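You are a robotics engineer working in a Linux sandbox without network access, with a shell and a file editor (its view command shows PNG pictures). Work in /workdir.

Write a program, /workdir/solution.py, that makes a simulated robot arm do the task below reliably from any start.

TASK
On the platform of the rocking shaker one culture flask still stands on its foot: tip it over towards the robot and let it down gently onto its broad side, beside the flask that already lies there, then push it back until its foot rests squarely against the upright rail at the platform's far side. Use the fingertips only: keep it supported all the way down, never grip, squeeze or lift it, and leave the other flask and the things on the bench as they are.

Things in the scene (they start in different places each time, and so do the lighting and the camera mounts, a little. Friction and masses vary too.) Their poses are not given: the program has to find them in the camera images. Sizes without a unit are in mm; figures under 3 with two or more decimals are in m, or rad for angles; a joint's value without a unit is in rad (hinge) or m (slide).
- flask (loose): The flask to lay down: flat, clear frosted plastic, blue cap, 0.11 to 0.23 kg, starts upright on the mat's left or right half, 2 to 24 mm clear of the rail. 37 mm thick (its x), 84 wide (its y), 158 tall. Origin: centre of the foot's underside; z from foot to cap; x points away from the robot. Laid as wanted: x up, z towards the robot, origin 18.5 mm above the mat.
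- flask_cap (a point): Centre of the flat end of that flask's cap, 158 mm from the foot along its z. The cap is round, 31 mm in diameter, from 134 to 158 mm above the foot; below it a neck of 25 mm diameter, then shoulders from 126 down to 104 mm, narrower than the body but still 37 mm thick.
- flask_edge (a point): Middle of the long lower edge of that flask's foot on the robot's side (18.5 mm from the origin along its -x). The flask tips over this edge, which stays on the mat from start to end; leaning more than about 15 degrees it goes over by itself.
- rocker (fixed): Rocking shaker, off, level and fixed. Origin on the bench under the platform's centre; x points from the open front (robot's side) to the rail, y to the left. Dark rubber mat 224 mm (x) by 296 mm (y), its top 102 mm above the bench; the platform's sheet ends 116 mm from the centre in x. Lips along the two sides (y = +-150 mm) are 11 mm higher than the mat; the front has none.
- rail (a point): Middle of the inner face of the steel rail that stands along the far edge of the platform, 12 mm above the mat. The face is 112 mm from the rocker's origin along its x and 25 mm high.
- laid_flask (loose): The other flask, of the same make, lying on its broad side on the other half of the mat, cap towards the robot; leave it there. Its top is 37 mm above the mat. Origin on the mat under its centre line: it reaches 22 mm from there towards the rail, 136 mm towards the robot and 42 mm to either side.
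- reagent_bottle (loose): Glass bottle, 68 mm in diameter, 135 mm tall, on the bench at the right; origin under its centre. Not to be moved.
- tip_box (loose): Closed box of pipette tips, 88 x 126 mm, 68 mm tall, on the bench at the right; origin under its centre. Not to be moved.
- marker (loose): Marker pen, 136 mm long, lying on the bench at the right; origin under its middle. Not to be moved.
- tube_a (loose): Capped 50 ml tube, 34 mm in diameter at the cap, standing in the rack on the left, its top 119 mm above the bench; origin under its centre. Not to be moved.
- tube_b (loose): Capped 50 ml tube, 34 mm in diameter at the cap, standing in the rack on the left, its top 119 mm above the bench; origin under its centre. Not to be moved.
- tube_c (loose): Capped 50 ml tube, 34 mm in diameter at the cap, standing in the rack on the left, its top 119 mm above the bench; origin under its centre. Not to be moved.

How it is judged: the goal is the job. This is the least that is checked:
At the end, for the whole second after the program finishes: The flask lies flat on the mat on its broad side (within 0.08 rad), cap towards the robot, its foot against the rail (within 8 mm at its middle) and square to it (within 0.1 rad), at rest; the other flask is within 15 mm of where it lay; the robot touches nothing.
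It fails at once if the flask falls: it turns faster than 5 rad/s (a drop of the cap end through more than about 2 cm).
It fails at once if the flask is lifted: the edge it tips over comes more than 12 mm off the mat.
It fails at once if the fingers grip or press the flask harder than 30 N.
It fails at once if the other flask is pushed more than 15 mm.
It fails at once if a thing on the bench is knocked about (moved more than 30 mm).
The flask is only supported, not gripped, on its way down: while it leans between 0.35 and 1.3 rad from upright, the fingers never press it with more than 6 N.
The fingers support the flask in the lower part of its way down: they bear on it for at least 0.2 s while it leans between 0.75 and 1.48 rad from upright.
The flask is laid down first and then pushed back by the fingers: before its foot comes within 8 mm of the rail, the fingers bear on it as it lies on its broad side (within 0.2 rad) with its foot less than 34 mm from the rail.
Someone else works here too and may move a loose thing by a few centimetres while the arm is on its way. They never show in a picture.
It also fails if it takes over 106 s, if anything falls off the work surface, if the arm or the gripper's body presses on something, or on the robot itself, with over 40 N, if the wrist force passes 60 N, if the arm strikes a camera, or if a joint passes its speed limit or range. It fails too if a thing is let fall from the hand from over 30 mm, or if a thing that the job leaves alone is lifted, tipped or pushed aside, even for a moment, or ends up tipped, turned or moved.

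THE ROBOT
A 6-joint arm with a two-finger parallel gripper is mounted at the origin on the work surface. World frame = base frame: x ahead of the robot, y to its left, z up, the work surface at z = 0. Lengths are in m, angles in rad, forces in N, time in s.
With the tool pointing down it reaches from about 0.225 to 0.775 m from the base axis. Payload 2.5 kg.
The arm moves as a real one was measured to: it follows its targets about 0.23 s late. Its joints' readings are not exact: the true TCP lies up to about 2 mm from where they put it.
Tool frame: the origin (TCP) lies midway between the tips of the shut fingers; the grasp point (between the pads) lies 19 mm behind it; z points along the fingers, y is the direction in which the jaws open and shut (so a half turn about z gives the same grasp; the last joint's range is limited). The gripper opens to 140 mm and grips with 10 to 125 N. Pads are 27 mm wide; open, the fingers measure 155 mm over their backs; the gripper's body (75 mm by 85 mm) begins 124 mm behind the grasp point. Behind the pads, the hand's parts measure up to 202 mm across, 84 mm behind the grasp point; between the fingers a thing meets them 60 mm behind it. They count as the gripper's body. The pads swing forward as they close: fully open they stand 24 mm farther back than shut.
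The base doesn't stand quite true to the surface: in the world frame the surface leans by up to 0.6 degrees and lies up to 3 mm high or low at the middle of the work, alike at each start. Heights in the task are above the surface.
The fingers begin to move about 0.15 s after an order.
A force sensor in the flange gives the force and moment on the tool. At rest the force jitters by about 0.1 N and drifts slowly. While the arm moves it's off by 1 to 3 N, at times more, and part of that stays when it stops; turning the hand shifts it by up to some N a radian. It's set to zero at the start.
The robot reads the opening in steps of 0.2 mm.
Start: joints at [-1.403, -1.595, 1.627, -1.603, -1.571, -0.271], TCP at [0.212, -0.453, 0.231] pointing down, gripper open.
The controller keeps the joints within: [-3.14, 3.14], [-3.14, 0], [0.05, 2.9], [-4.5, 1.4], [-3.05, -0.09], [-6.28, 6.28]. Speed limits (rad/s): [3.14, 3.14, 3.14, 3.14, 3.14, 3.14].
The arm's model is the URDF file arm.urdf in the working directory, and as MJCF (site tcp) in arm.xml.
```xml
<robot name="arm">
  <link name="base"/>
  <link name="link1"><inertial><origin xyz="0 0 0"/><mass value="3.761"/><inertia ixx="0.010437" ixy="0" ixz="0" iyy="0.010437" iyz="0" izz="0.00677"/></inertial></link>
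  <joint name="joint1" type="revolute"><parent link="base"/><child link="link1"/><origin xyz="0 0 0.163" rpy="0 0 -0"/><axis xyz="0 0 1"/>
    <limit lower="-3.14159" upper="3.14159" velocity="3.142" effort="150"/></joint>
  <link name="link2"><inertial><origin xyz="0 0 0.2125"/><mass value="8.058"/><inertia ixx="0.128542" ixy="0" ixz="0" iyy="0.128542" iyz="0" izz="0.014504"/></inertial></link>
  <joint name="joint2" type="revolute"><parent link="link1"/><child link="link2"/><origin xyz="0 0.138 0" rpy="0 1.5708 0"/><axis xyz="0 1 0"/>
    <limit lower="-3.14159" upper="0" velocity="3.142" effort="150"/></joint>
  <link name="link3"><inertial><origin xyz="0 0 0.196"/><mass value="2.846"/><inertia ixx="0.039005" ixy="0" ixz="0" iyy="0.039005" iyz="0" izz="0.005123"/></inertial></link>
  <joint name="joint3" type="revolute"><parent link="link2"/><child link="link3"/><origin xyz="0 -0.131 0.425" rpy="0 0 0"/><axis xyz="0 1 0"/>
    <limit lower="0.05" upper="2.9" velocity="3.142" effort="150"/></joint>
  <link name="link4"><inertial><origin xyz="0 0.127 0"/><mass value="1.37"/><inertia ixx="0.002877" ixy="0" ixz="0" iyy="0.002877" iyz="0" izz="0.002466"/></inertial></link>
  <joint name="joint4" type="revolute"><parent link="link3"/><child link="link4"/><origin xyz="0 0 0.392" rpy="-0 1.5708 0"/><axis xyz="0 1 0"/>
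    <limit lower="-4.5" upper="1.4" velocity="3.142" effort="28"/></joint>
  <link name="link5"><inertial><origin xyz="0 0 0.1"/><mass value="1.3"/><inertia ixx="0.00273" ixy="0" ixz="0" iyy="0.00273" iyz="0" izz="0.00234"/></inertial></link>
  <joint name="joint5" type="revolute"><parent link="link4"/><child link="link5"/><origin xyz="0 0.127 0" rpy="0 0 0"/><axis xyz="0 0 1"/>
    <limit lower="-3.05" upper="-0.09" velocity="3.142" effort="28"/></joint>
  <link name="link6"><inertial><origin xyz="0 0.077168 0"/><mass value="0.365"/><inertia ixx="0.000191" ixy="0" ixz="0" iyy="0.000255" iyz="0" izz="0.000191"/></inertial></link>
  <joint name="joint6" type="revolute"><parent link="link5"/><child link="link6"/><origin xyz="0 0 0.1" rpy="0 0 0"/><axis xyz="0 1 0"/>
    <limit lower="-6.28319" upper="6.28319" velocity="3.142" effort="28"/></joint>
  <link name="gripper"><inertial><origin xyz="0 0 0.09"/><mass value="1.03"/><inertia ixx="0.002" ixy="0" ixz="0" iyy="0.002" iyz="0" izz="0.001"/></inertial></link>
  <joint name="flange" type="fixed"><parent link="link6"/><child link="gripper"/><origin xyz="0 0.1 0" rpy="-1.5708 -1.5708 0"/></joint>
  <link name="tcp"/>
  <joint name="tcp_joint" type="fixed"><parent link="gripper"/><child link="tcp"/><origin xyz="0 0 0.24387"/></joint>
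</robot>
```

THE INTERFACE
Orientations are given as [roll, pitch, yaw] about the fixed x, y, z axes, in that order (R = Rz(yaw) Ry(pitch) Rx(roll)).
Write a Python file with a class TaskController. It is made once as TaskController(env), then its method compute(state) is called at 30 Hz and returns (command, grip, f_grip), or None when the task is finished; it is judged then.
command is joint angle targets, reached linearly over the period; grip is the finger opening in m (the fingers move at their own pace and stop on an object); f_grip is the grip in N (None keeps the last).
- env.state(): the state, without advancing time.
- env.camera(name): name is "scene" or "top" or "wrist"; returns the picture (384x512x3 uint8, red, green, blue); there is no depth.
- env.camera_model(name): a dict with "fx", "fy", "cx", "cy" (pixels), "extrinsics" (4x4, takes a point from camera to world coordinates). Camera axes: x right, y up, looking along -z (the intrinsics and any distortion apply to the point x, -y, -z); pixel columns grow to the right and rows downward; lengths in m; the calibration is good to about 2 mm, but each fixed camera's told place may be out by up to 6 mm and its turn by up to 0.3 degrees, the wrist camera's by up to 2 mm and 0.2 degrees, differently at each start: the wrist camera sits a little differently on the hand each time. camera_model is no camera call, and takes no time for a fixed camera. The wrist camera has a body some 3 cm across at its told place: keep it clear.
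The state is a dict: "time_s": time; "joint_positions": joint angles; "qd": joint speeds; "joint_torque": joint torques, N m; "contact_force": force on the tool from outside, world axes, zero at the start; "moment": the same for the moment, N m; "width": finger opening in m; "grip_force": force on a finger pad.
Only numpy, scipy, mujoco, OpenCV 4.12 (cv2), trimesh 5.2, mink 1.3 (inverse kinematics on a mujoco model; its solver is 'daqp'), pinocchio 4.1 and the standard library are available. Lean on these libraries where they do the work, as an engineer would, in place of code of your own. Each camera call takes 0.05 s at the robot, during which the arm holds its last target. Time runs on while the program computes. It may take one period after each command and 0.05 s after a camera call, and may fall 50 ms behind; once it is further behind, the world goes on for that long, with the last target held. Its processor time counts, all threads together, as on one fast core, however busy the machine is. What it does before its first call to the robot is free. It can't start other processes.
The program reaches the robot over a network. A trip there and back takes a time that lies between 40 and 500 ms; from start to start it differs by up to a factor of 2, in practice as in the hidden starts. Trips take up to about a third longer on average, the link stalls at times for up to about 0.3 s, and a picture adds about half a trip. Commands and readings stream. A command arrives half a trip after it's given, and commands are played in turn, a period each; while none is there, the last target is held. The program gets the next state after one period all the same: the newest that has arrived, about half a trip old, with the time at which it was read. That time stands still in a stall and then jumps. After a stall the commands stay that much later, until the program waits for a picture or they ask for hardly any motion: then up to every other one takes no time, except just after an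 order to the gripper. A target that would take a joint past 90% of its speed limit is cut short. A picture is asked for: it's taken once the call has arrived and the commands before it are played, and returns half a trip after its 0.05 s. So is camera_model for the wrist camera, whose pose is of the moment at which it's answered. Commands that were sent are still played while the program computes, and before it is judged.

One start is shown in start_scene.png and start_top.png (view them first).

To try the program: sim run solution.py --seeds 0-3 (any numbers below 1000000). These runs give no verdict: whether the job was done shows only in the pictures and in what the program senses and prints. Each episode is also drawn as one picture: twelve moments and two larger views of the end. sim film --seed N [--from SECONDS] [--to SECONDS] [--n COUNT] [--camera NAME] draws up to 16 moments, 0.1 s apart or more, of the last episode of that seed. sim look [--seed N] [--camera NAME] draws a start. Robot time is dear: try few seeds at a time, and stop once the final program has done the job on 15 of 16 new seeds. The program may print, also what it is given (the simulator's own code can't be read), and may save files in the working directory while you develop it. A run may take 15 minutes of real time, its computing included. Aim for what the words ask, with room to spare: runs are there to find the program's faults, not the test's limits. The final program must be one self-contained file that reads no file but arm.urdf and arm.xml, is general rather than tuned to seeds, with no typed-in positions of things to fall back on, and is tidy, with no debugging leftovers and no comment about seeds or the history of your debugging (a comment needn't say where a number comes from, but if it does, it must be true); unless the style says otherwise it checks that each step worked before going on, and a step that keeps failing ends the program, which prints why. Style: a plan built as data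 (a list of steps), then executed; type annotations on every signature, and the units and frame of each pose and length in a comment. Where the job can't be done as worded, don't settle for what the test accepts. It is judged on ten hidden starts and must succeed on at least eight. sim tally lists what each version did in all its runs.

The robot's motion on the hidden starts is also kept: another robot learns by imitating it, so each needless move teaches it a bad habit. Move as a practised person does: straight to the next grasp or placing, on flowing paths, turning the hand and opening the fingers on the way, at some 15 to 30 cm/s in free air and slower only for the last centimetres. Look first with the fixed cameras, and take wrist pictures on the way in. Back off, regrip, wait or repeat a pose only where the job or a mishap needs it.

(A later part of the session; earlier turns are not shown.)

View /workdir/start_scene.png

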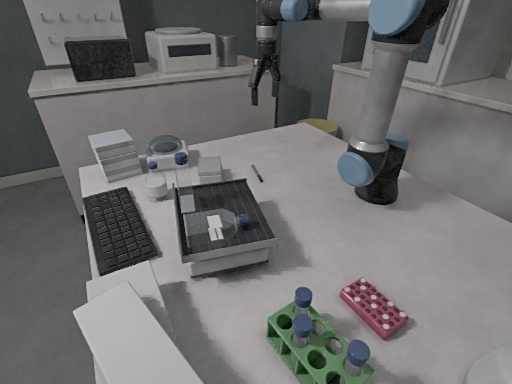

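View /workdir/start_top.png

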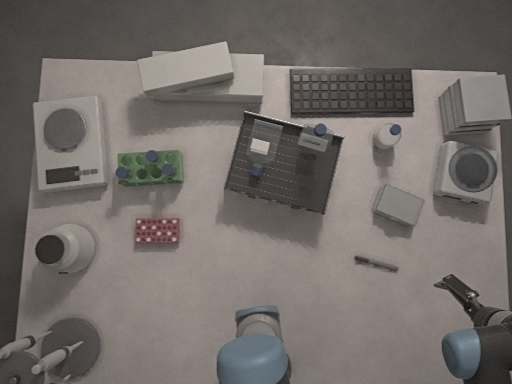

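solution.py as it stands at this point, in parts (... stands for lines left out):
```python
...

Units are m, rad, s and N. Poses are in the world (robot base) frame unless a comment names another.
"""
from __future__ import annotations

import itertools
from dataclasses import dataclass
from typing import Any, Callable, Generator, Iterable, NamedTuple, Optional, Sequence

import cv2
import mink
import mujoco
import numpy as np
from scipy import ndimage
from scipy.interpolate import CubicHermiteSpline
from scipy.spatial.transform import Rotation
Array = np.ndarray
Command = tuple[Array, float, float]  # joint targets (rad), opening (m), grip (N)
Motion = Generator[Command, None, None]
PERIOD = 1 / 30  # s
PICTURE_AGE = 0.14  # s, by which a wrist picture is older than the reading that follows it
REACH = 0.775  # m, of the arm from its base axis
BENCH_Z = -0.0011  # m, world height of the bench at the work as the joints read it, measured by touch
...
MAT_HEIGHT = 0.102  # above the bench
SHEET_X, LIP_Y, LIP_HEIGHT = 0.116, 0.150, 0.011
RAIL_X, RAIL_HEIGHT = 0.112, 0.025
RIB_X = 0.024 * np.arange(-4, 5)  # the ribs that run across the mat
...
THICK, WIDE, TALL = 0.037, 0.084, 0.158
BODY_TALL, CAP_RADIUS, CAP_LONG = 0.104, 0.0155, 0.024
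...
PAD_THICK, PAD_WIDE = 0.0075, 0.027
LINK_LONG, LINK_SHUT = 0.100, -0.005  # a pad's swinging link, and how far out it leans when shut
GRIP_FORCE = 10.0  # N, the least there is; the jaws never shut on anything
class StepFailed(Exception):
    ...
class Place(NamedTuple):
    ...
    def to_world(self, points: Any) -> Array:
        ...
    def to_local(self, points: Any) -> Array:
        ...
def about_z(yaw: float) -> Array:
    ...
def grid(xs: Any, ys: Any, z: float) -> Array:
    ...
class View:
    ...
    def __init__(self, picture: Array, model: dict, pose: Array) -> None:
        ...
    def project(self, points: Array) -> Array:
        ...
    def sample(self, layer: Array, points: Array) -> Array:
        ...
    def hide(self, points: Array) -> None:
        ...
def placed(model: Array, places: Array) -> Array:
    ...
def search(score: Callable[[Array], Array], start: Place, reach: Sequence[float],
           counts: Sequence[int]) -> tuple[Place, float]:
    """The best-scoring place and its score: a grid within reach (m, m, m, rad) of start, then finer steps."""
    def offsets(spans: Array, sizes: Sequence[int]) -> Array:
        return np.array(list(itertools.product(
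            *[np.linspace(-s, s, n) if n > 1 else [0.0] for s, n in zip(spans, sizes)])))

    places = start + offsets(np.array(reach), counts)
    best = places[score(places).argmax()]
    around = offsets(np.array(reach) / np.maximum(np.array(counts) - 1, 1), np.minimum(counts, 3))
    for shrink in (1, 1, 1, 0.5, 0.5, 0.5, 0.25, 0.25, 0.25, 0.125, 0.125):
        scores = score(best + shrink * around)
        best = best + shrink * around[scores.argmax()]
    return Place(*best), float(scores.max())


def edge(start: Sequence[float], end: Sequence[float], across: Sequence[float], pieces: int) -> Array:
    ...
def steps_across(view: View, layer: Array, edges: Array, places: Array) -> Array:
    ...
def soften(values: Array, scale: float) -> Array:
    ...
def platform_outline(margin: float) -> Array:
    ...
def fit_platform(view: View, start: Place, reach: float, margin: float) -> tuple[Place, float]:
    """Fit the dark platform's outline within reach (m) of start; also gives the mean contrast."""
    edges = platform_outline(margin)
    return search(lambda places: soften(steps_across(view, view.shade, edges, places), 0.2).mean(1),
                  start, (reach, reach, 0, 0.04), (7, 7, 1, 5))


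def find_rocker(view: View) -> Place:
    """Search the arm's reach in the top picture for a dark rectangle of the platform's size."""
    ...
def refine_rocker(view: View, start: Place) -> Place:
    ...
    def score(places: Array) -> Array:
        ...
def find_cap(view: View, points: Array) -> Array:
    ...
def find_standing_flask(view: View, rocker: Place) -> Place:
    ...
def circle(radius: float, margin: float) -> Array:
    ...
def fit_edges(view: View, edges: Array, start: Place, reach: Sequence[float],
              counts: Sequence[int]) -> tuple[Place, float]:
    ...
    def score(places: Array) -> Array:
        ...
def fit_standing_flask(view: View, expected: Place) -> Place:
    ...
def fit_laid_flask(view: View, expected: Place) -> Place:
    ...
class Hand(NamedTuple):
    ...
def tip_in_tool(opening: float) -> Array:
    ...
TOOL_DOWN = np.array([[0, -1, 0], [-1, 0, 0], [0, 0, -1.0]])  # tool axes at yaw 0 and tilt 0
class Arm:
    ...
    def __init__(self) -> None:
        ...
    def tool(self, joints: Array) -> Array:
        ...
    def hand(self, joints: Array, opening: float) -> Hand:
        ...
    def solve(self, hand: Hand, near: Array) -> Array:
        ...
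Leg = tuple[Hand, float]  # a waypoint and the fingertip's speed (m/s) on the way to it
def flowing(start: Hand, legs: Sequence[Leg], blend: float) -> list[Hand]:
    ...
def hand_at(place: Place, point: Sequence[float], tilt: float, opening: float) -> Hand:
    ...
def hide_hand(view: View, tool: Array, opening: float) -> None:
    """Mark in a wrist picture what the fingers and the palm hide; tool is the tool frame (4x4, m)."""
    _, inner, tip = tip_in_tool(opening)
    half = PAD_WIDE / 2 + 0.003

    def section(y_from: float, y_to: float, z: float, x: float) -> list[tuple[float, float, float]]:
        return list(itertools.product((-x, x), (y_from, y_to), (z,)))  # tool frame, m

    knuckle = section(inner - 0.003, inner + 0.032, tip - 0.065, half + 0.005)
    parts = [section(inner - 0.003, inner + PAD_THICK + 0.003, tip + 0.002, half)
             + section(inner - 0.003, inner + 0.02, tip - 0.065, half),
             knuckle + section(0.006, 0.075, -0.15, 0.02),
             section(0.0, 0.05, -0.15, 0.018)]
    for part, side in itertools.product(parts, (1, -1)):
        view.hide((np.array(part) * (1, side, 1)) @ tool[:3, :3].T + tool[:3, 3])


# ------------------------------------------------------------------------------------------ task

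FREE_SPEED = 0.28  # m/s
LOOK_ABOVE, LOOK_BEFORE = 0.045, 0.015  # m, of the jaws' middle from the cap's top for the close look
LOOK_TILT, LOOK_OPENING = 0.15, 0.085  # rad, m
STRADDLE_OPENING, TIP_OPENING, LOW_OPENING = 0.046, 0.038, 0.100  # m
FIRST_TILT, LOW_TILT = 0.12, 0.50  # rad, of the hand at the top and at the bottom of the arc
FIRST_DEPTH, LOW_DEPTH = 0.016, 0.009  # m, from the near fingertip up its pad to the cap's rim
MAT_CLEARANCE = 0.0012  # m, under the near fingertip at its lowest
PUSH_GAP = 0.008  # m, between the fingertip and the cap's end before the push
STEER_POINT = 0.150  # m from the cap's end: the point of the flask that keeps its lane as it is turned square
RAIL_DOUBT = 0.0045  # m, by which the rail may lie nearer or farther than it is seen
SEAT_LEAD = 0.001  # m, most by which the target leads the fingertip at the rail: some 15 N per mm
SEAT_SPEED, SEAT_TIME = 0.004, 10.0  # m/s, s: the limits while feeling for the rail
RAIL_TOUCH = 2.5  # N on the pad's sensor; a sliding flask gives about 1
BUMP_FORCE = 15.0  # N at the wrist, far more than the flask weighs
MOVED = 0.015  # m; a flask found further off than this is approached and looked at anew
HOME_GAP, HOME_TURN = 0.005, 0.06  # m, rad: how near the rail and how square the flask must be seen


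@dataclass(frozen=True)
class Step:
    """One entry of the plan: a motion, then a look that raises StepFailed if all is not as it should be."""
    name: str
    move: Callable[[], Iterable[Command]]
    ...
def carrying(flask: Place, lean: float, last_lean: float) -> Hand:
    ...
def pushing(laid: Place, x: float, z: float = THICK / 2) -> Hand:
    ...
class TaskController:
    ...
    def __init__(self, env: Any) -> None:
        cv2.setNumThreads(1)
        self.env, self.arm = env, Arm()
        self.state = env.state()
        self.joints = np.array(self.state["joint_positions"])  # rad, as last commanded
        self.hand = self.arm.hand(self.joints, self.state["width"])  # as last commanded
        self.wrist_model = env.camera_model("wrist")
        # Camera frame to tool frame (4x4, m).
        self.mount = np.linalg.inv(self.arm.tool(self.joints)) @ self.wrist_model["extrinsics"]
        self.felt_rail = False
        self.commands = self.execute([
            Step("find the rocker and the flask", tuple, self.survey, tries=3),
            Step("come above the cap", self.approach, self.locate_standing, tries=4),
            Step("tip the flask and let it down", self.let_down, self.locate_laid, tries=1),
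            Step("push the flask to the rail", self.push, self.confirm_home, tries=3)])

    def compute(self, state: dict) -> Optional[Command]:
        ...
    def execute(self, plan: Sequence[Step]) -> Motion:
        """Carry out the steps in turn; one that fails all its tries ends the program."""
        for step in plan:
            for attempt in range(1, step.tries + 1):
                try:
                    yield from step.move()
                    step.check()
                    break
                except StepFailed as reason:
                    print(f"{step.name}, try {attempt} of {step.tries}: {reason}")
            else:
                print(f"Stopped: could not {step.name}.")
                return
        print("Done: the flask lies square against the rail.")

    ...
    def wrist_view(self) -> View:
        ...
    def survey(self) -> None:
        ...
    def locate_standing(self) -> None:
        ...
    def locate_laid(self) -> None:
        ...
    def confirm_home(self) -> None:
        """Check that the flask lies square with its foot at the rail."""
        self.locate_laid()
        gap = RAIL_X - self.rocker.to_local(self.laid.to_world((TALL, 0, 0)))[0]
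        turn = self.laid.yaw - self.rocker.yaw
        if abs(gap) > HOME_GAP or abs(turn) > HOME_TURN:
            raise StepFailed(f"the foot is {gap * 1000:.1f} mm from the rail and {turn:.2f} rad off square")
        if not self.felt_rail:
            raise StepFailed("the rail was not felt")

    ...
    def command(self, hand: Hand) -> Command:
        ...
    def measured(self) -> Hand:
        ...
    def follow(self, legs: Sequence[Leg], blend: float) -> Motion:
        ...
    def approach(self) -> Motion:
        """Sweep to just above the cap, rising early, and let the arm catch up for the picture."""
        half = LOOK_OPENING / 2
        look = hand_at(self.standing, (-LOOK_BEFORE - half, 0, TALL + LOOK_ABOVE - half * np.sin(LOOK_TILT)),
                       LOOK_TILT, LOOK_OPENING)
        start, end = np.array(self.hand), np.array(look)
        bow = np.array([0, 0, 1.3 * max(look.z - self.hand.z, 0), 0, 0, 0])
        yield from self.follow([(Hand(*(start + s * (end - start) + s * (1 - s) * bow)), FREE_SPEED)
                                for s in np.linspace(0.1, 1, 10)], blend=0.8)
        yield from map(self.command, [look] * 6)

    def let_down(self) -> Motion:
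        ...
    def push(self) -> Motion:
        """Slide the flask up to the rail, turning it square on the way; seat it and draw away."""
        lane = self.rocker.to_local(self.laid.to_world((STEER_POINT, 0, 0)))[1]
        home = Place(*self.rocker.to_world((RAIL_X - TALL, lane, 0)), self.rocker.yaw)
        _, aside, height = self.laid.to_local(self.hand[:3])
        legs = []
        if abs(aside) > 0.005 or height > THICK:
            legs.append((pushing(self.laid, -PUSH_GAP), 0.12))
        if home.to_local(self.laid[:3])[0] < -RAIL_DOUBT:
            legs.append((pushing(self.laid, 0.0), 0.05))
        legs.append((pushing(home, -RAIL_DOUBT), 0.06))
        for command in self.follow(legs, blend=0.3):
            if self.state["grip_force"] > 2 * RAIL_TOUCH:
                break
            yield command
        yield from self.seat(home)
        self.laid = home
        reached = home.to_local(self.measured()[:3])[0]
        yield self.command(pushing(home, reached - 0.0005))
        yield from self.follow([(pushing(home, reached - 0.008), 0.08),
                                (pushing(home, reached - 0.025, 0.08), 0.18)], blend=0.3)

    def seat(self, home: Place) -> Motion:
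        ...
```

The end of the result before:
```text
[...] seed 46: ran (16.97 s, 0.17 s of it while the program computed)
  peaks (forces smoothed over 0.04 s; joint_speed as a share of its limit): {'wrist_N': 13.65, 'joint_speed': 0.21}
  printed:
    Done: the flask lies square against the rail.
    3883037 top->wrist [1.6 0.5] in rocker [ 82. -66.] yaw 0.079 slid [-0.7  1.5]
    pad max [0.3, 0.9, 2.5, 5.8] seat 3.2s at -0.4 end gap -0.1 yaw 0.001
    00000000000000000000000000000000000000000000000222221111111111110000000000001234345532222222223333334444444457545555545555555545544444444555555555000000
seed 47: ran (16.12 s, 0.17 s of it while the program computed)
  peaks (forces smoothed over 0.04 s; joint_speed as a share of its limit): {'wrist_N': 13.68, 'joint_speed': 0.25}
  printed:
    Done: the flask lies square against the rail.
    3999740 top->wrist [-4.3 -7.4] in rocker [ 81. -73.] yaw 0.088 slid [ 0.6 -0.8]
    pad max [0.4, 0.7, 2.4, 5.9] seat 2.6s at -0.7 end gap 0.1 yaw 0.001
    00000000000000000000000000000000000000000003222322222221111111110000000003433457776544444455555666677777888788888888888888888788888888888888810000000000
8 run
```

```bash
cd /workdir; python - <<'E'
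s=open('solution.py').read()
def rep(a,b):
    global s
    assert a in s,a
    s=s.replace(a,b)
rep('''    edges = platform_outline(margin)
    return search(lambda places: soften(steps_across(view, view.shade, edges, places), 0.2).mean(1),
                  start, (reach, reach, 0, 0.04), (7, 7, 1, 5))
''','''    edges = platform_outline(margin)

    def score(places: Array) -> Array:
        return soften(steps_across(view, view.shade, edges, places), 0.2).mean(1)

    return search(score, start, (reach, reach, 0, 0.04), (7, 7, 1, 5))
''')
rep("RAIL_TOUCH = 2.5  # N on the pad's sensor; a sliding flask gives about 1","RAIL_TOUCH = 3.0  # N on the pad's sensor; a sliding flask gives less than 2")
rep("HOME_GAP, HOME_TURN = 0.005, 0.06","HOME_GAP, HOME_TURN = 0.0035, 0.06")
rep("2 * RAIL_TOUCH:","1.5 * RAIL_TOUCH:")
rep("LOOK_TILT, LOOK_OPENING =","LOOK_ASIDE = (0.0, 0.025, -0.025)  # m to the left, try by try: a new angle gets out of glare\nLOOK_TILT, LOOK_OPENING =")
rep('''        look = hand_at(self.standing, (-LOOK_BEFORE - half, 0, TALL + LOOK_ABOVE - half * np.sin(LOOK_TILT)),
                       LOOK_TILT, LOOK_OPENING)''','''        tip = (-LOOK_BEFORE - half, next(self.asides), TALL + LOOK_ABOVE - half * np.sin(LOOK_TILT))
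        look = hand_at(self.standing, tip, LOOK_TILT, LOOK_OPENING)''')
rep("        self.felt_rail = False\n","        self.asides = itertools.cycle(LOOK_ASIDE)\n        self.felt_rail = False\n")
rep('flask", tuple, self.survey','flask", None, self.survey')
rep("    move: Callable[[], Iterable[Command]]","    move: Optional[Callable[[], Motion]]")
rep("Generator, Iterable, ","Generator, ")
rep("                    yield from step.move()\n","                    if step.move:\n                        yield from step.move()\n")
rep('''        print("Done: the flask lies square against the rail.")\n''','''        print("Done.")\n''')
rep('''        if abs(gap) > HOME_GAP or abs(turn) > HOME_TURN:
            raise StepFailed(f"the foot is {gap * 1000:.1f} mm from the rail and {turn:.2f} rad off square")
''','''        print(f"The flask's foot is seen {gap * 1000:.1f} mm from the rail and {turn:.3f} rad off square.")
        if abs(gap) > HOME_GAP or abs(turn) > HOME_TURN:
            raise StepFailed("the flask is not square against the rail")
''')
rep("    def offsets(spans: Array, sizes: Sequence[int]) -> Array:\n","    def offsets(spans: Array, sizes: Sequence[int]) -> Array:\n")
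open('solution.py','w').write(s)
E
cat solution.py; cat solution.py dev.txt | sed 's/^SHIFT=None/SHIFT=.035/' > exp.py; sim run exp.py --seeds 50-52
```

```text
"""Tip the standing culture flask over, let it down on a fingertip and push it to the rail.

The open jaws straddle the cap without touching it. The far finger tips the flask past its balance,
the near finger carries the cap down along its arc, slips out just above the mat and then pushes
the cap's flat end until the foot meets the rail.

Units are m, rad, s and N. Poses are in the world (robot base) frame unless a comment names another.
"""
from __future__ import annotations

import itertools
from dataclasses import dataclass
from typing import Any, Callable, Generator, NamedTuple, Optional, Sequence

import cv2
import mink
import mujoco
import numpy as np
from scipy import ndimage
from scipy.interpolate import CubicHermiteSpline
from scipy.spatial.transform import Rotation

Array = np.ndarray
Command = tuple[Array, float, float]  # joint targets (rad), opening (m), grip (N)
Motion = Generator[Command, None, None]

PERIOD = 1 / 30  # s
PICTURE_AGE = 0.14  # s, by which a wrist picture is older than the reading that follows it
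REACH = 0.775  # m, of the arm from its base axis

BENCH_Z = -0.0011  # m, world height of the bench at the work as the joints read it, measured by touch

# Rocker frame (m): origin on the mat's top at its centre, x towards the rail, y to the left.
MAT_HEIGHT = 0.102  # above the bench
SHEET_X, LIP_Y, LIP_HEIGHT = 0.116, 0.150, 0.011
RAIL_X, RAIL_HEIGHT = 0.112, 0.025
RIB_X = 0.024 * np.arange(-4, 5)  # the ribs that run across the mat

# Flask (m). Its frame, standing or laid, has its origin on the mat, x towards the rail and z up:
# under the foot's centre while it stands, under the cap's flat end once it lies.
THICK, WIDE, TALL = 0.037, 0.084, 0.158
BODY_TALL, CAP_RADIUS, CAP_LONG = 0.104, 0.0155, 0.024

# Gripper (m).
PAD_THICK, PAD_WIDE = 0.0075, 0.027
LINK_LONG, LINK_SHUT = 0.100, -0.005  # a pad's swinging link, and how far out it leans when shut
GRIP_FORCE = 10.0  # N, the least there is; the jaws never shut on anything


class StepFailed(Exception):
    """A step did not have the effect it was meant to have."""


class Place(NamedTuple):
    """An upright frame in the world: its origin (m) and its turn about z (rad)."""
    x: float
    y: float
    z: float
    yaw: float

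    def to_world(self, points: Any) -> Array:
        """Points (..., 3) in m, from this frame to the world."""
        return np.asarray(points) @ about_z(self.yaw).T + self[:3]

    def to_local(self, points: Any) -> Array:
        """Points (..., 3) in m, from the world to this frame."""
        return (np.asarray(points) - self[:3]) @ about_z(self.yaw)


def about_z(yaw: float) -> Array:
    """Rotation matrix for a turn (rad) about z."""
    return Rotation.from_euler("z", yaw).as_matrix()


def grid(xs: Any, ys: Any, z: float) -> Array:
    """Level grid of points (len(xs), len(ys), 3), in the units and frame of its arguments."""
    return np.stack(np.broadcast_arrays(np.asarray(xs)[:, None], np.asarray(ys)[None], z), -1)


# ---------------------------------------------------------------------------------------- vision

class View:
    """A picture and the camera that took it."""

    def __init__(self, picture: Array, model: dict, pose: Array) -> None:
        """pose (4x4, m) takes points from the camera's frame to the world."""
        colour = picture.astype(np.float32)
        self.pose = np.asarray(pose)
        self.focal = np.array([model["fx"], -model["fy"]])  # pixels
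        self.centre = np.array([model["cx"], model["cy"]])  # pixels
        self.shade = cv2.GaussianBlur(np.log(colour.mean(2) + 20), (0, 0), 0.7)
        blue = (colour[..., 2] - colour[..., 0]) / (colour[..., 2] + colour[..., 0] + 20)
        self.blue = cv2.GaussianBlur(blue - np.median(blue), (0, 0), 0.7)
        self.clear = np.zeros(picture.shape[:2], np.float32)  # 1 where the hand hides nothing
        self.clear[1:-1, 1:-1] = 1

    def project(self, points: Array) -> Array:
        """Pixels (..., 2) of world points (..., 3) in m."""
        local = (points - self.pose[:3, 3]) @ self.pose[:3, :3]
        return self.centre + self.focal * local[..., :2] / -local[..., 2:]

    def sample(self, layer: Array, points: Array) -> Array:
        """Values of a layer of the picture at world points (n, ..., 3) in m."""
        pixels = self.project(points).astype(np.float32).reshape(len(points), -1, 2)
        values = cv2.remap(layer, pixels, None, cv2.INTER_LINEAR, borderMode=cv2.BORDER_REPLICATE)
        return values.reshape(points.shape[:-1])

    def hide(self, points: Array) -> None:
        """Mark as hidden whatever lies behind the convex hull of world points (n, 3) in m."""
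        cv2.fillConvexPoly(self.clear, cv2.convexHull(self.project(points).round().astype(np.int32)), 0)


def placed(model: Array, places: Array) -> Array:
    """Model points (..., 3) put at each of n places (x, y, z, yaw): world points (n, ..., 3) in m."""
    turns = Rotation.from_rotvec(places[:, 3:] * [0, 0, 1]).as_matrix()
    points = model.reshape(-1, 3) @ turns.transpose(0, 2, 1) + places[:, None, :3]
    return points.reshape(len(places), *model.shape)


def search(score: Callable[[Array], Array], start: Place, reach: Sequence[float],
           counts: Sequence[int]) -> tuple[Place, float]:
    """The best-scoring place and its score: a grid within reach (m, m, m, rad) of start, then finer steps."""
    def offsets(spans: Array, sizes: Sequence[int]) -> Array:
        return np.array(list(itertools.product(
            *[np.linspace(-s, s, n) if n > 1 else [0.0] for s, n in zip(spans, sizes)])))

    places = start + offsets(np.array(reach), counts)
    best = places[score(places).argmax()]
    around = offsets(np.array(reach) / np.maximum(np.array(counts) - 1, 1), np.minimum(counts, 3))
    for shrink in (1, 1, 1, 0.5, 0.5, 0.5, 0.25, 0.25, 0.25, 0.125, 0.125):
        scores = score(best + shrink * around)
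        best = best + shrink * around[scores.argmax()]
    return Place(*best), float(scores.max())


def edge(start: Sequence[float], end: Sequence[float], across: Sequence[float], pieces: int) -> Array:
    """Pairs of points on either side of a straight edge: (pieces, 4, 2, 3), in m."""
    line = np.linspace(start, end, 4 * pieces + 2)[1:-1].reshape(pieces, 4, 1, 3)
    return line + np.array([np.negative(across), across])


def steps_across(view: View, layer: Array, edges: Array, places: Array) -> Array:
    """For each place, the mean step in a layer across each piece of edge; 0 where it is hidden."""
    values = view.sample(layer, placed(edges, places))
    seen = view.sample(view.clear, placed(edges, np.median(places, 0)[None])).min((2, 3))
    return (values[..., 1] - values[..., 0]).mean(2) * seen


def soften(values: Array, scale: float) -> Array:
    """Compress large values, so that one strong edge does not outvote many faint ones."""
    return np.arcsinh(values / scale)


def platform_outline(margin: float) -> Array:
    """Edge pairs margin (m) inside and outside the platform's outline, in the rocker's frame."""
    x, y = SHEET_X, LIP_Y + 0.001
    return np.concatenate([
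        edge((x, -y, RAIL_HEIGHT), (x, y, RAIL_HEIGHT), (margin, 0, 0), 6),
        edge((-x, -y, 0), (-x, y, 0), (-margin, 0, 0), 6),
        edge((-x, y, LIP_HEIGHT), (x, y, LIP_HEIGHT), (0, margin, 0), 5),
        edge((-x, -y, LIP_HEIGHT), (x, -y, LIP_HEIGHT), (0, -margin, 0), 5)])


def fit_platform(view: View, start: Place, reach: float, margin: float) -> tuple[Place, float]:
    """Fit the dark platform's outline within reach (m) of start; also gives the mean contrast."""
    edges = platform_outline(margin)

    def score(places: Array) -> Array:
        return soften(steps_across(view, view.shade, edges, places), 0.2).mean(1)

    return search(score, start, (reach, reach, 0, 0.04), (7, 7, 1, 5))


def find_rocker(view: View) -> Place:
    """Search the arm's reach in the top picture for a dark rectangle of the platform's size."""
    cell = 0.008  # m
    points = grid(np.arange(0.1, 0.95, cell), np.arange(-0.55, 0.55, cell), BENCH_Z + MAT_HEIGHT)
    shade = view.sample(view.shade, points)
    in_reach = np.linalg.norm(points[..., :2], axis=2) < REACH
    window = grid(cell * np.arange(-26, 27), cell * np.arange(-26, 27), 0.0)
    matches = []
    for yaw in np.arange(-0.72, 0.73, 0.06):
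        outside = (np.abs(window @ about_z(yaw))[..., :2] - (SHEET_X, LIP_Y)).max(2)
        ring = np.sign(outside) * (np.abs(outside) < 2 * cell)
        ring = ring / np.where(ring > 0, (ring > 0).sum(), (ring < 0).sum())
        match = cv2.filter2D(shade, -1, ring, borderType=cv2.BORDER_REPLICATE) * in_reach
        matches.append((match.max(), Place(*points.reshape(-1, 3)[match.argmax()], yaw)))
    rocker, contrast = fit_platform(view, max(matches)[1], 0.012, 0.005)
    if contrast < 0.5:
        raise StepFailed("the rocker's platform is not in the top picture")
    return rocker


def refine_rocker(view: View, start: Place) -> Place:
    """Fit the platform's outline in a wrist picture, then sharpen x and yaw on the mat's ribs."""
    rough, _ = fit_platform(view, start, 0.015, 0.004)
    ribs = np.concatenate([edge((x, -0.135, 0), (x, 0.135, 0), (0.0025, 0, 0), 6) for x in RIB_X])
    middles = ribs.mean(2, keepdims=True)
    flanks = [np.concatenate([ribs[:, :, side:side + 1], middles], 2) for side in (0, 1)]

    def score(places: Array) -> Array:
        ridge = sum(steps_across(view, view.shade, flank, places) for flank in flanks)
        return soften(np.abs(ridge), 0.04).mean(1)

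    return search(score, rough, (0.005, 0, 0, 0.015), (9, 1, 1, 5))[0]


def find_cap(view: View, points: Array) -> Array:
    """The centre (world, m) of the blue cap-sized patch on a level 2 mm grid of world points."""
    blue = ndimage.gaussian_filter(view.sample(view.blue, points) * view.sample(view.clear, points), 2)
    peak = np.unravel_index(blue.argmax(), blue.shape)
    patches, _ = ndimage.label(blue > 0.6 * blue[peak])
    patch = patches == patches[peak]
    if blue[peak] < 0.05 or not 15 < patch.sum() < 600:
        raise StepFailed("the flask's cap is not where it should be")
    return points[patch].mean(0)


def find_standing_flask(view: View, rocker: Place) -> Place:
    """Roughly where a flask stands on the mat's far half, by its cap; its turn is taken as the rocker's."""
    points = grid(np.arange(0.01, 0.13, 0.002), np.arange(-0.14, 0.14, 0.002), TALL - CAP_LONG / 2)
    x, y, _ = find_cap(view, rocker.to_world(points))
    return rocker._replace(x=x, y=y)


def circle(radius: float, margin: float) -> Array:
    """Edge pairs margin (m) inside and outside a level circle (m) about the origin: (12, 4, 2, 3)."""
    angles = np.linspace(0, 2 * np.pi, 48, endpoint=False).reshape(12, 4, 1)
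    radii = radius + np.array([-margin, margin])
    return np.stack([radii * np.cos(angles), radii * np.sin(angles), 0 * radii * angles], -1)


def fit_edges(view: View, edges: Array, start: Place, reach: Sequence[float],
              counts: Sequence[int]) -> tuple[Place, float]:
    """Fit edges of either contrast; also gives the mean contrast across them."""
    def score(places: Array) -> Array:
        steps = np.hypot(steps_across(view, view.shade, edges, places),
                         2 * steps_across(view, view.blue, edges, places))
        return soften(steps, 0.05).mean(1)

    return search(score, start, reach, counts)


def fit_standing_flask(view: View, expected: Place) -> Place:
    """The standing flask near where it is expected: position from the cap's rims, turn from the foot."""
    span = np.arange(-0.066, 0.067, 0.002)
    x, y, _ = find_cap(view, expected.to_world(grid(span, span, TALL - CAP_LONG / 2)))
    # Glare may leave only the cap's side blue, so its rims are sought well around the patch.
    rough, ring = expected._replace(x=x, y=y), circle(CAP_RADIUS, 0.001)
    facing = ring.mean((1, 2)) @ rough.to_local(view.pose[:3, 3]) > 0
    rims = np.concatenate([ring + (0, 0, TALL), ring[facing] + (0, 0, TALL - CAP_LONG)])
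    cap, _ = fit_edges(view, rims, rough, (0.021, 0.021, 0, 0), (37, 37, 1, 1))
    view.hide(cap.to_world(np.concatenate([circle(CAP_RADIUS + 0.002, 0).reshape(-1, 3) + (0, 0, z)
                                           for z in (TALL - CAP_LONG, TALL)])))
    a, b, margin = THICK / 2, WIDE / 2, 0.0015
    outline = np.concatenate([edge((s * a, -b, 0), (s * a, b, 0), (margin, 0, 0), 5) for s in (-1, 1)]
                             + [edge((-a, s * b, 0), (a, s * b, 0), (0, margin, 0), 2) for s in (-1, 1)])
    foot, contrast = fit_edges(view, outline, cap, (0.004, 0.004, 0, 0.4), (7, 7, 1, 27))
    if contrast < 0.5:
        raise StepFailed("the flask's foot cannot be made out")
    return cap._replace(yaw=foot.yaw)


def fit_laid_flask(view: View, expected: Place) -> Place:
    """The laid flask near where it is expected: found by its cap, then fitted by its outline."""
    span = np.arange(-0.044, 0.045, 0.002)
    middle = find_cap(view, expected.to_world(grid(span + CAP_LONG / 2, span, THICK / 2)))
    x, y, _ = middle - about_z(expected.yaw) @ (CAP_LONG / 2, 0, 0)
    b, shoulder, margin = WIDE / 2, TALL - BODY_TALL, 0.0012
    outline = np.concatenate(
        [edge((shoulder, side, z), (TALL, side, z), (0, margin, 0), 5) for side, z in ((-b, 0), (b, THICK))]
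        + [edge((TALL, -b, z), (TALL, b, z), (1.5 * margin, 0, 0), 4) for z in (0, THICK)]
        + [circle(CAP_RADIUS, margin)[..., ::-1] + (0, 0, THICK / 2)])
    laid, contrast = fit_edges(view, outline, expected._replace(x=x, y=y), (0.004, 0.004, 0, 0.2), (5, 5, 1, 27))
    if contrast < 0.5:
        raise StepFailed("no flask lies behind the cap")
    return laid


# ---------------------------------------------------------------------------------------- motion

class Hand(NamedTuple):
    """The hand's pose, told by its near fingertip: the one on the robot's side.

    x, y, z: middle of that tip's inner edge (world, m). yaw: heading from the near finger to the
    far one (rad). tilt: how far the fingers lean from straight down towards that heading (rad).
    opening: between the pads (m).
    """
    x: float
    y: float
    z: float
    yaw: float
    tilt: float
    opening: float


def tip_in_tool(opening: float) -> Array:
    """The near fingertip in the tool frame (m) at an opening (m); the pads swing back as they open."""
    swing = np.sqrt(LINK_LONG ** 2 - LINK_SHUT ** 2) - np.sqrt(LINK_LONG ** 2 - (LINK_SHUT + opening / 2) ** 2)
    return np.array([0, opening / 2, -swing])


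TOOL_DOWN = np.array([[0, -1, 0], [-1, 0, 0], [0, 0, -1.0]])  # tool axes at yaw 0 and tilt 0


class Arm:
    """Kinematics between joint angles and hand poses."""

    def __init__(self) -> None:
        self.configuration = mink.Configuration(mujoco.MjModel.from_xml_path("arm.xml"))
        self.task = mink.FrameTask("tcp", "site", position_cost=1.0, orientation_cost=1.0)

    def tool(self, joints: Array) -> Array:
        """The tool frame in the world (4x4, m)."""
< truncated lines 315-352 >
... hand_at(place: Place, point: Sequence[float], tilt: float, opening: float) -> Hand:
    """The hand heading along a place's x, its near fingertip at a point (m) in that place's frame."""
    return Hand(*place.to_world(point), place.yaw, tilt, opening)


def hide_hand(view: View, tool: Array, opening: float) -> None:
    """Mark in a wrist picture what the fingers and the palm hide; tool is the tool frame (4x4, m)."""
    _, inner, tip = tip_in_tool(opening)
    half = PAD_WIDE / 2 + 0.003

    def section(y_from: float, y_to: float, z: float, x: float) -> list[tuple[float, float, float]]:
        return list(itertools.product((-x, x), (y_from, y_to), (z,)))  # tool frame, m

    knuckle = section(inner - 0.003, inner + 0.032, tip - 0.065, half + 0.005)
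    parts = [section(inner - 0.003, inner + PAD_THICK + 0.003, tip + 0.002, half)
             + section(inner - 0.003, inner + 0.02, tip - 0.065, half),
             knuckle + section(0.006, 0.075, -0.15, 0.02),
             section(0.0, 0.05, -0.15, 0.018)]
    for part, side in itertools.product(parts, (1, -1)):
        view.hide((np.array(part) * (1, side, 1)) @ tool[:3, :3].T + tool[:3, 3])


# ------------------------------------------------------------------------------------------ task

FREE_SPEED = 0.28  # m/s
LOOK_ABOVE, LOOK_BEFORE = 0.045, 0.015  # m, of the jaws' middle from the cap's top for the close look
LOOK_ASIDE = (0.0, 0.025, -0.025)  # m to the left, try by try: a new angle gets out of glare
LOOK_TILT, LOOK_OPENING = 0.15, 0.085  # rad, m
STRADDLE_OPENING, TIP_OPENING, LOW_OPENING = 0.046, 0.038, 0.100  # m
FIRST_TILT, LOW_TILT = 0.12, 0.50  # rad, of the hand at the top and at the bottom of the arc
FIRST_DEPTH, LOW_DEPTH = 0.016, 0.009  # m, from the near fingertip up its pad to the cap's rim
MAT_CLEARANCE = 0.0012  # m, under the near fingertip at its lowest
PUSH_GAP = 0.008  # m, between the fingertip and the cap's end before the push
STEER_POINT = 0.150  # m from the cap's end: the point of the flask that keeps its lane as it is turned square
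RAIL_DOUBT = 0.0045  # m, by which the rail may lie nearer or farther than it is seen
SEAT_LEAD = 0.001  # m, most by which the target leads the fingertip at the rail: some 15 N per mm
SEAT_SPEED, SEAT_TIME = 0.004, 10.0  # m/s, s: the limits while feeling for the rail
RAIL_TOUCH = 3.0  # N on the pad's sensor; a sliding flask gives less than 2
BUMP_FORCE = 15.0  # N at the wrist, far more than the flask weighs
MOVED = 0.015  # m; a flask found further off than this is approached and looked at anew
HOME_GAP, HOME_TURN = 0.0035, 0.06  # m, rad: how near the rail and how square the flask must be seen


@dataclass(frozen=True)
class Step:
    """One entry of the plan: a motion, then a look that raises StepFailed if all is not as it should be."""
    name: str
    move: Optional[Callable[[], Motion]]
    check: Callable[[], None]
    tries: int


def carrying(flask: Place, lean: float, last_lean: float) -> Hand:
    """The hand whose near pad bears the cap's rim while the flask leans (rad) over its near edge.

    The rim creeps towards the fingertip, so that friction helps to hold it. The jaws stay wider than
    the cap, and widen once the flask is past its balance to keep the far finger off its body.
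    """
    share = lean / last_lean
    tilt = FIRST_TILT + (LOW_TILT - FIRST_TILT) * share
    depth = FIRST_DEPTH + (LOW_DEPTH - FIRST_DEPTH) * share
    rim = Rotation.from_euler("y", -lean).apply([THICK / 2 - CAP_RADIUS, 0, TALL]) - (THICK / 2, 0, 0)
    opening = np.interp(lean, [0.45, last_lean], [TIP_OPENING, LOW_OPENING])
    return hand_at(flask, rim + depth * np.array([np.sin(tilt), 0, -np.cos(tilt)]), tilt, opening)


def pushing(laid: Place, x: float, z: float = THICK / 2) -> Hand:
    """The hand in line with a laid flask, its near fingertip at x and z (m) in that flask's frame."""
    return hand_at(laid, (x, 0, z), LOW_TILT, LOW_OPENING)


class TaskController:
    """Runs the plan, one command per call of compute."""

    rocker: Place
    standing: Place  # the flask before it is tipped
    laid: Place  # the flask once it lies

    def __init__(self, env: Any) -> None:
        cv2.setNumThreads(1)
        self.env, self.arm = env, Arm()
        self.state = env.state()
        self.joints = np.array(self.state["joint_positions"])  # rad, as last commanded
        self.hand = self.arm.hand(self.joints, self.state["width"])  # as last commanded
        self.wrist_model = env.camera_model("wrist")
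        # Camera frame to tool frame (4x4, m).
        self.mount = np.linalg.inv(self.arm.tool(self.joints)) @ self.wrist_model["extrinsics"]
        self.asides = itertools.cycle(LOOK_ASIDE)
        self.felt_rail = False
        self.commands = self.execute([
            Step("find the rocker and the flask", None, self.survey, tries=3),
            Step("come above the cap", self.approach, self.locate_standing, tries=4),
            Step("tip the flask and let it down", self.let_down, self.locate_laid, tries=1),
            Step("push the flask to the rail", self.push, self.confirm_home, tries=3)])

    def compute(self, state: dict) -> Optional[Command]:
        """The next command, or None when the plan has ended."""
        self.state = state
        return next(self.commands, None)

    def execute(self, plan: Sequence[Step]) -> Motion:
        """Carry out the steps in turn; one that fails all its tries ends the program."""
        for step in plan:
            for attempt in range(1, step.tries + 1):
                try:
                    if step.move:
                        yield from step.move()
                    step.check()
                    break
                except StepFailed as reason:
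                    print(f"{step.name}, try {attempt} of {step.tries}: {reason}")
            else:
                print(f"Stopped: could not {step.name}.")
                return
        print("Done.")

    # Looks.

    def wrist_view(self) -> View:
        """A wrist picture, posed by the joint readings before and after it."""
        before = self.state
        picture = self.env.camera("wrist")
        self.state = self.env.state()
        span = max(self.state["time_s"] - before["time_s"], PICTURE_AGE)
        joints = CubicHermiteSpline([-span, 0], [before["joint_positions"], self.state["joint_positions"]],
                                    [before["qd"], self.state["qd"]])
        tool = self.arm.tool(joints(-PICTURE_AGE))
        view = View(picture, self.wrist_model, tool @ self.mount)
        hide_hand(view, tool, self.state["width"])
        return view

    def survey(self) -> None:
        """Find the rocker and the standing flask in the top picture."""
        model = self.env.camera_model("top")
        view = View(self.env.camera("top"), model, model["extrinsics"])
        self.rocker = find_rocker(view)
        self.standing = find_standing_flask(view, self.rocker)

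    def locate_standing(self) -> None:
        """Measure the rocker and the flask from close by, and check that the hand is above the cap."""
        view, expected = self.wrist_view(), self.standing
        self.rocker = refine_rocker(view, self.rocker)
        self.standing = fit_standing_flask(view, expected)
        off = np.linalg.norm(expected.to_local(self.standing[:3]))
        if off > MOVED:
            raise StepFailed(f"the flask stands {off * 1000:.0f} mm from where it was seen")

    def locate_laid(self) -> None:
        """Check that the flask lies on the mat, and measure where."""
        self.laid = fit_laid_flask(self.wrist_view(), self.laid)

    def confirm_home(self) -> None:
        """Check that the flask lies square with its foot at the rail."""
        self.locate_laid()
        gap = RAIL_X - self.rocker.to_local(self.laid.to_world((TALL, 0, 0)))[0]
        turn = self.laid.yaw - self.rocker.yaw
        print(f"The flask's foot is seen {gap * 1000:.1f} mm from the rail and {turn:.3f} rad off square.")
        if abs(gap) > HOME_GAP or abs(turn) > HOME_TURN:
            raise StepFailed("the flask is not square against the rail")
        if not self.felt_rail:
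            raise StepFailed("the rail was not felt")

    # Motions.

    def command(self, hand: Hand) -> Command:
        """The command for a hand pose, which is kept as the last one given."""
        self.hand, self.joints = hand, self.arm.solve(hand, self.joints)
        return self.joints, hand.opening, GRIP_FORCE

    def measured(self) -> Hand:
        """The hand's pose by the newest joint readings."""
        return self.arm.hand(self.state["joint_positions"], self.hand.opening)

    def follow(self, legs: Sequence[Leg], blend: float) -> Motion:
        """Flow through the waypoints, rounding over blend (s)."""
        yield from map(self.command, flowing(self.hand, legs, blend))

    def approach(self) -> Motion:
        """Sweep to just above the cap, rising early, and let the arm catch up for the picture."""
        half = LOOK_OPENING / 2
        tip = (-LOOK_BEFORE - half, next(self.asides), TALL + LOOK_ABOVE - half * np.sin(LOOK_TILT))
        look = hand_at(self.standing, tip, LOOK_TILT, LOOK_OPENING)
        start, end = np.array(self.hand), np.array(look)
        bow = np.array([0, 0, 1.3 * max(look.z - self.hand.z, 0), 0, 0, 0])
        yield from self.follow([(Hand(*(start + s * (end - start) + s * (1 - s) * bow)), FREE_SPEED)
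                                for s in np.linspace(0.1, 1, 10)], blend=0.8)
        yield from map(self.command, [look] * 6)

    def let_down(self) -> Motion:
        """Straddle the cap, lead it down its arc, and slip the fingertip out and up to the cap's end."""
        flask, near = self.standing, -STRADDLE_OPENING / 2
        self.laid = Place(*flask.to_world((-THICK / 2 - TALL, 0, 0)), flask.yaw)
        low = MAT_CLEARANCE + PAD_THICK * np.sin(LOW_TILT)  # m, of the tip's inner edge above the mat
        last_lean = float(np.arccos((low + LOW_DEPTH * np.cos(LOW_TILT) - (THICK / 2 - CAP_RADIUS)) / TALL))
        straddle = [
            (hand_at(flask, (near - 0.002, 0, TALL + 0.012), FIRST_TILT, STRADDLE_OPENING + 0.004), 0.12),
            (hand_at(flask, (near + 0.002, 0, TALL - FIRST_DEPTH), FIRST_TILT, STRADDLE_OPENING), 0.07)]
        arc = [(carrying(flask, lean, last_lean),
                np.interp(lean, [0.35, 0.6, 1.2, last_lean], [0.05, 0.12, 0.12, 0.03]))
               for lean in np.linspace(0.1, last_lean, 30)]
        slip_out = [(pushing(self.laid, -0.005, low), 0.015), (pushing(self.laid, -PUSH_GAP), 0.05)]
        for command in self.follow(straddle + arc + slip_out, blend=0.35):
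            if np.linalg.norm(self.state["contact_force"]) > BUMP_FORCE:
                yield self.command(self.measured())
                raise StepFailed("the hand ran into something")
            yield command

    def push(self) -> Motion:
        """Slide the flask up to the rail, turning it square on the way; seat it and draw away."""
        lane = self.rocker.to_local(self.laid.to_world((STEER_POINT, 0, 0)))[1]
        home = Place(*self.rocker.to_world((RAIL_X - TALL, lane, 0)), self.rocker.yaw)
        _, aside, height = self.laid.to_local(self.hand[:3])
        legs = []
        if abs(aside) > 0.005 or height > THICK:
            legs.append((pushing(self.laid, -PUSH_GAP), 0.12))
        if home.to_local(self.laid[:3])[0] < -RAIL_DOUBT:
            legs.append((pushing(self.laid, 0.0), 0.05))
        legs.append((pushing(home, -RAIL_DOUBT), 0.06))
        for command in self.follow(legs, blend=0.3):
            if self.state["grip_force"] > 1.5 * RAIL_TOUCH:
                break
            yield command
        yield from self.seat(home)
        self.laid = home
        reached = home.to_local(self.measured()[:3])[0]
        yield self.command(pushing(home, reached - 0.0005))
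        yield from self.follow([(pushing(home, reached - 0.008), 0.08),
                                (pushing(home, reached - 0.025, 0.08), 0.18)], blend=0.3)

    def seat(self, home: Place) -> Motion:
        """Creep on until the pad feels the rail stop the flask.

        The target never leads the measured fingertip by more than SEAT_LEAD, which bounds the force
        however late the readings come.
        """
        target = home.to_local(self.hand[:3])[0]  # m, along home's x
        for _ in range(round(SEAT_TIME / PERIOD)):
            reached = home.to_local(self.measured()[:3])[0]
            self.felt_rail = self.state["grip_force"] > RAIL_TOUCH
            if self.felt_rail or reached > RAIL_DOUBT:
                return
            target += np.clip(reached + SEAT_LEAD - target, 0, SEAT_SPEED * PERIOD)
            yield self.command(pushing(home, target))
seed 50: ran (18.72 s, 0.28 s of it while the program computed)
  peaks (forces smoothed over 0.04 s; joint_speed as a share of its limit): {'wrist_N': 13.88, 'joint_speed': 0.2}
  printed:
    shift dir 3.14
    come above the cap, try 1 of 4: the flask stands 41 mm from where it was seen
    The flask's foot is seen -0.7 mm from the rail and 0.002 rad off square.
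    Done.
    3956600 top->wrist [6.6 4.3] in rocker [ 81. -71.] yaw 0.031 slid [0.1 1.9]
    pad max [0.4, 0.6, 2.8, 6.0] seat 3.4s at 0.7 end gap -0.7 yaw 0.002
    000000000000000000000000000000000000000000000343332222221111111110000000000100000000000001111222333344444555755666666666667777777777777788888800000000000
seed 51: ran (19.4 s, 0.28 s of it while the program computed)
  peaks (forces smoothed over 0.04 s; joint_speed as a share of its limit): {'wrist_N': 15.42, 'joint_speed': 0.24}
  printed:
    shift dir 5.5
    come above the cap, try 1 of 4: the flask stands 27 mm from where it was seen
    The flask's foot is seen -0.6 mm from the rail and -0.004 rad off square.
    Done.
    4007627 top->wrist [ 3.  -7.1] in rocker [83. 62.] yaw 0.064 slid [ 0.8 -0.7]
    pad max [0.5, 1.1, 2.9, 6.5] seat 3.1s at -1.1 end gap -0.6 yaw -0.004
    000000000000000000000000000000000000000000000000112222222221111111110000000000124545676433333334444444555566666976666666666666666666666666666666666000000
seed 52: ran (17.38 s, 0.24 s of it while the program computed)
  peaks (forces smoothed over 0.04 s; joint_speed as a share of its limit): {'wrist_N': 14.04, 'joint_speed': 0.27}
  printed:
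    shift dir 3.14
    come above the cap, try 1 of 4: the flask stands 36 mm from where it was seen
    The flask's foot is seen 0.4 mm from the rail and 0.000 rad off square.
    Done.
    4075930 top->wrist [-1.2  4.9] in rocker [ 78. -67.] yaw -0.115 slid [ 1.  -1.1]
    pad max [0.4, 1.5, 2.7, 6.1] seat 2.2s at -1.6 end gap 0.4 yaw 0.000
    000000000000000000000000000000000000000000000222322222222111111110000000040120556706244444644555566666767777877777887877778877777877777777888820000000000
seed 50 drawn, picture: /workdir/pics/film_48_50.png
seed 51 drawn, picture: /workdir/pics/film_48_51.png
seed 52 drawn, picture: /workdir/pics/film_48_52.png
3 run
```

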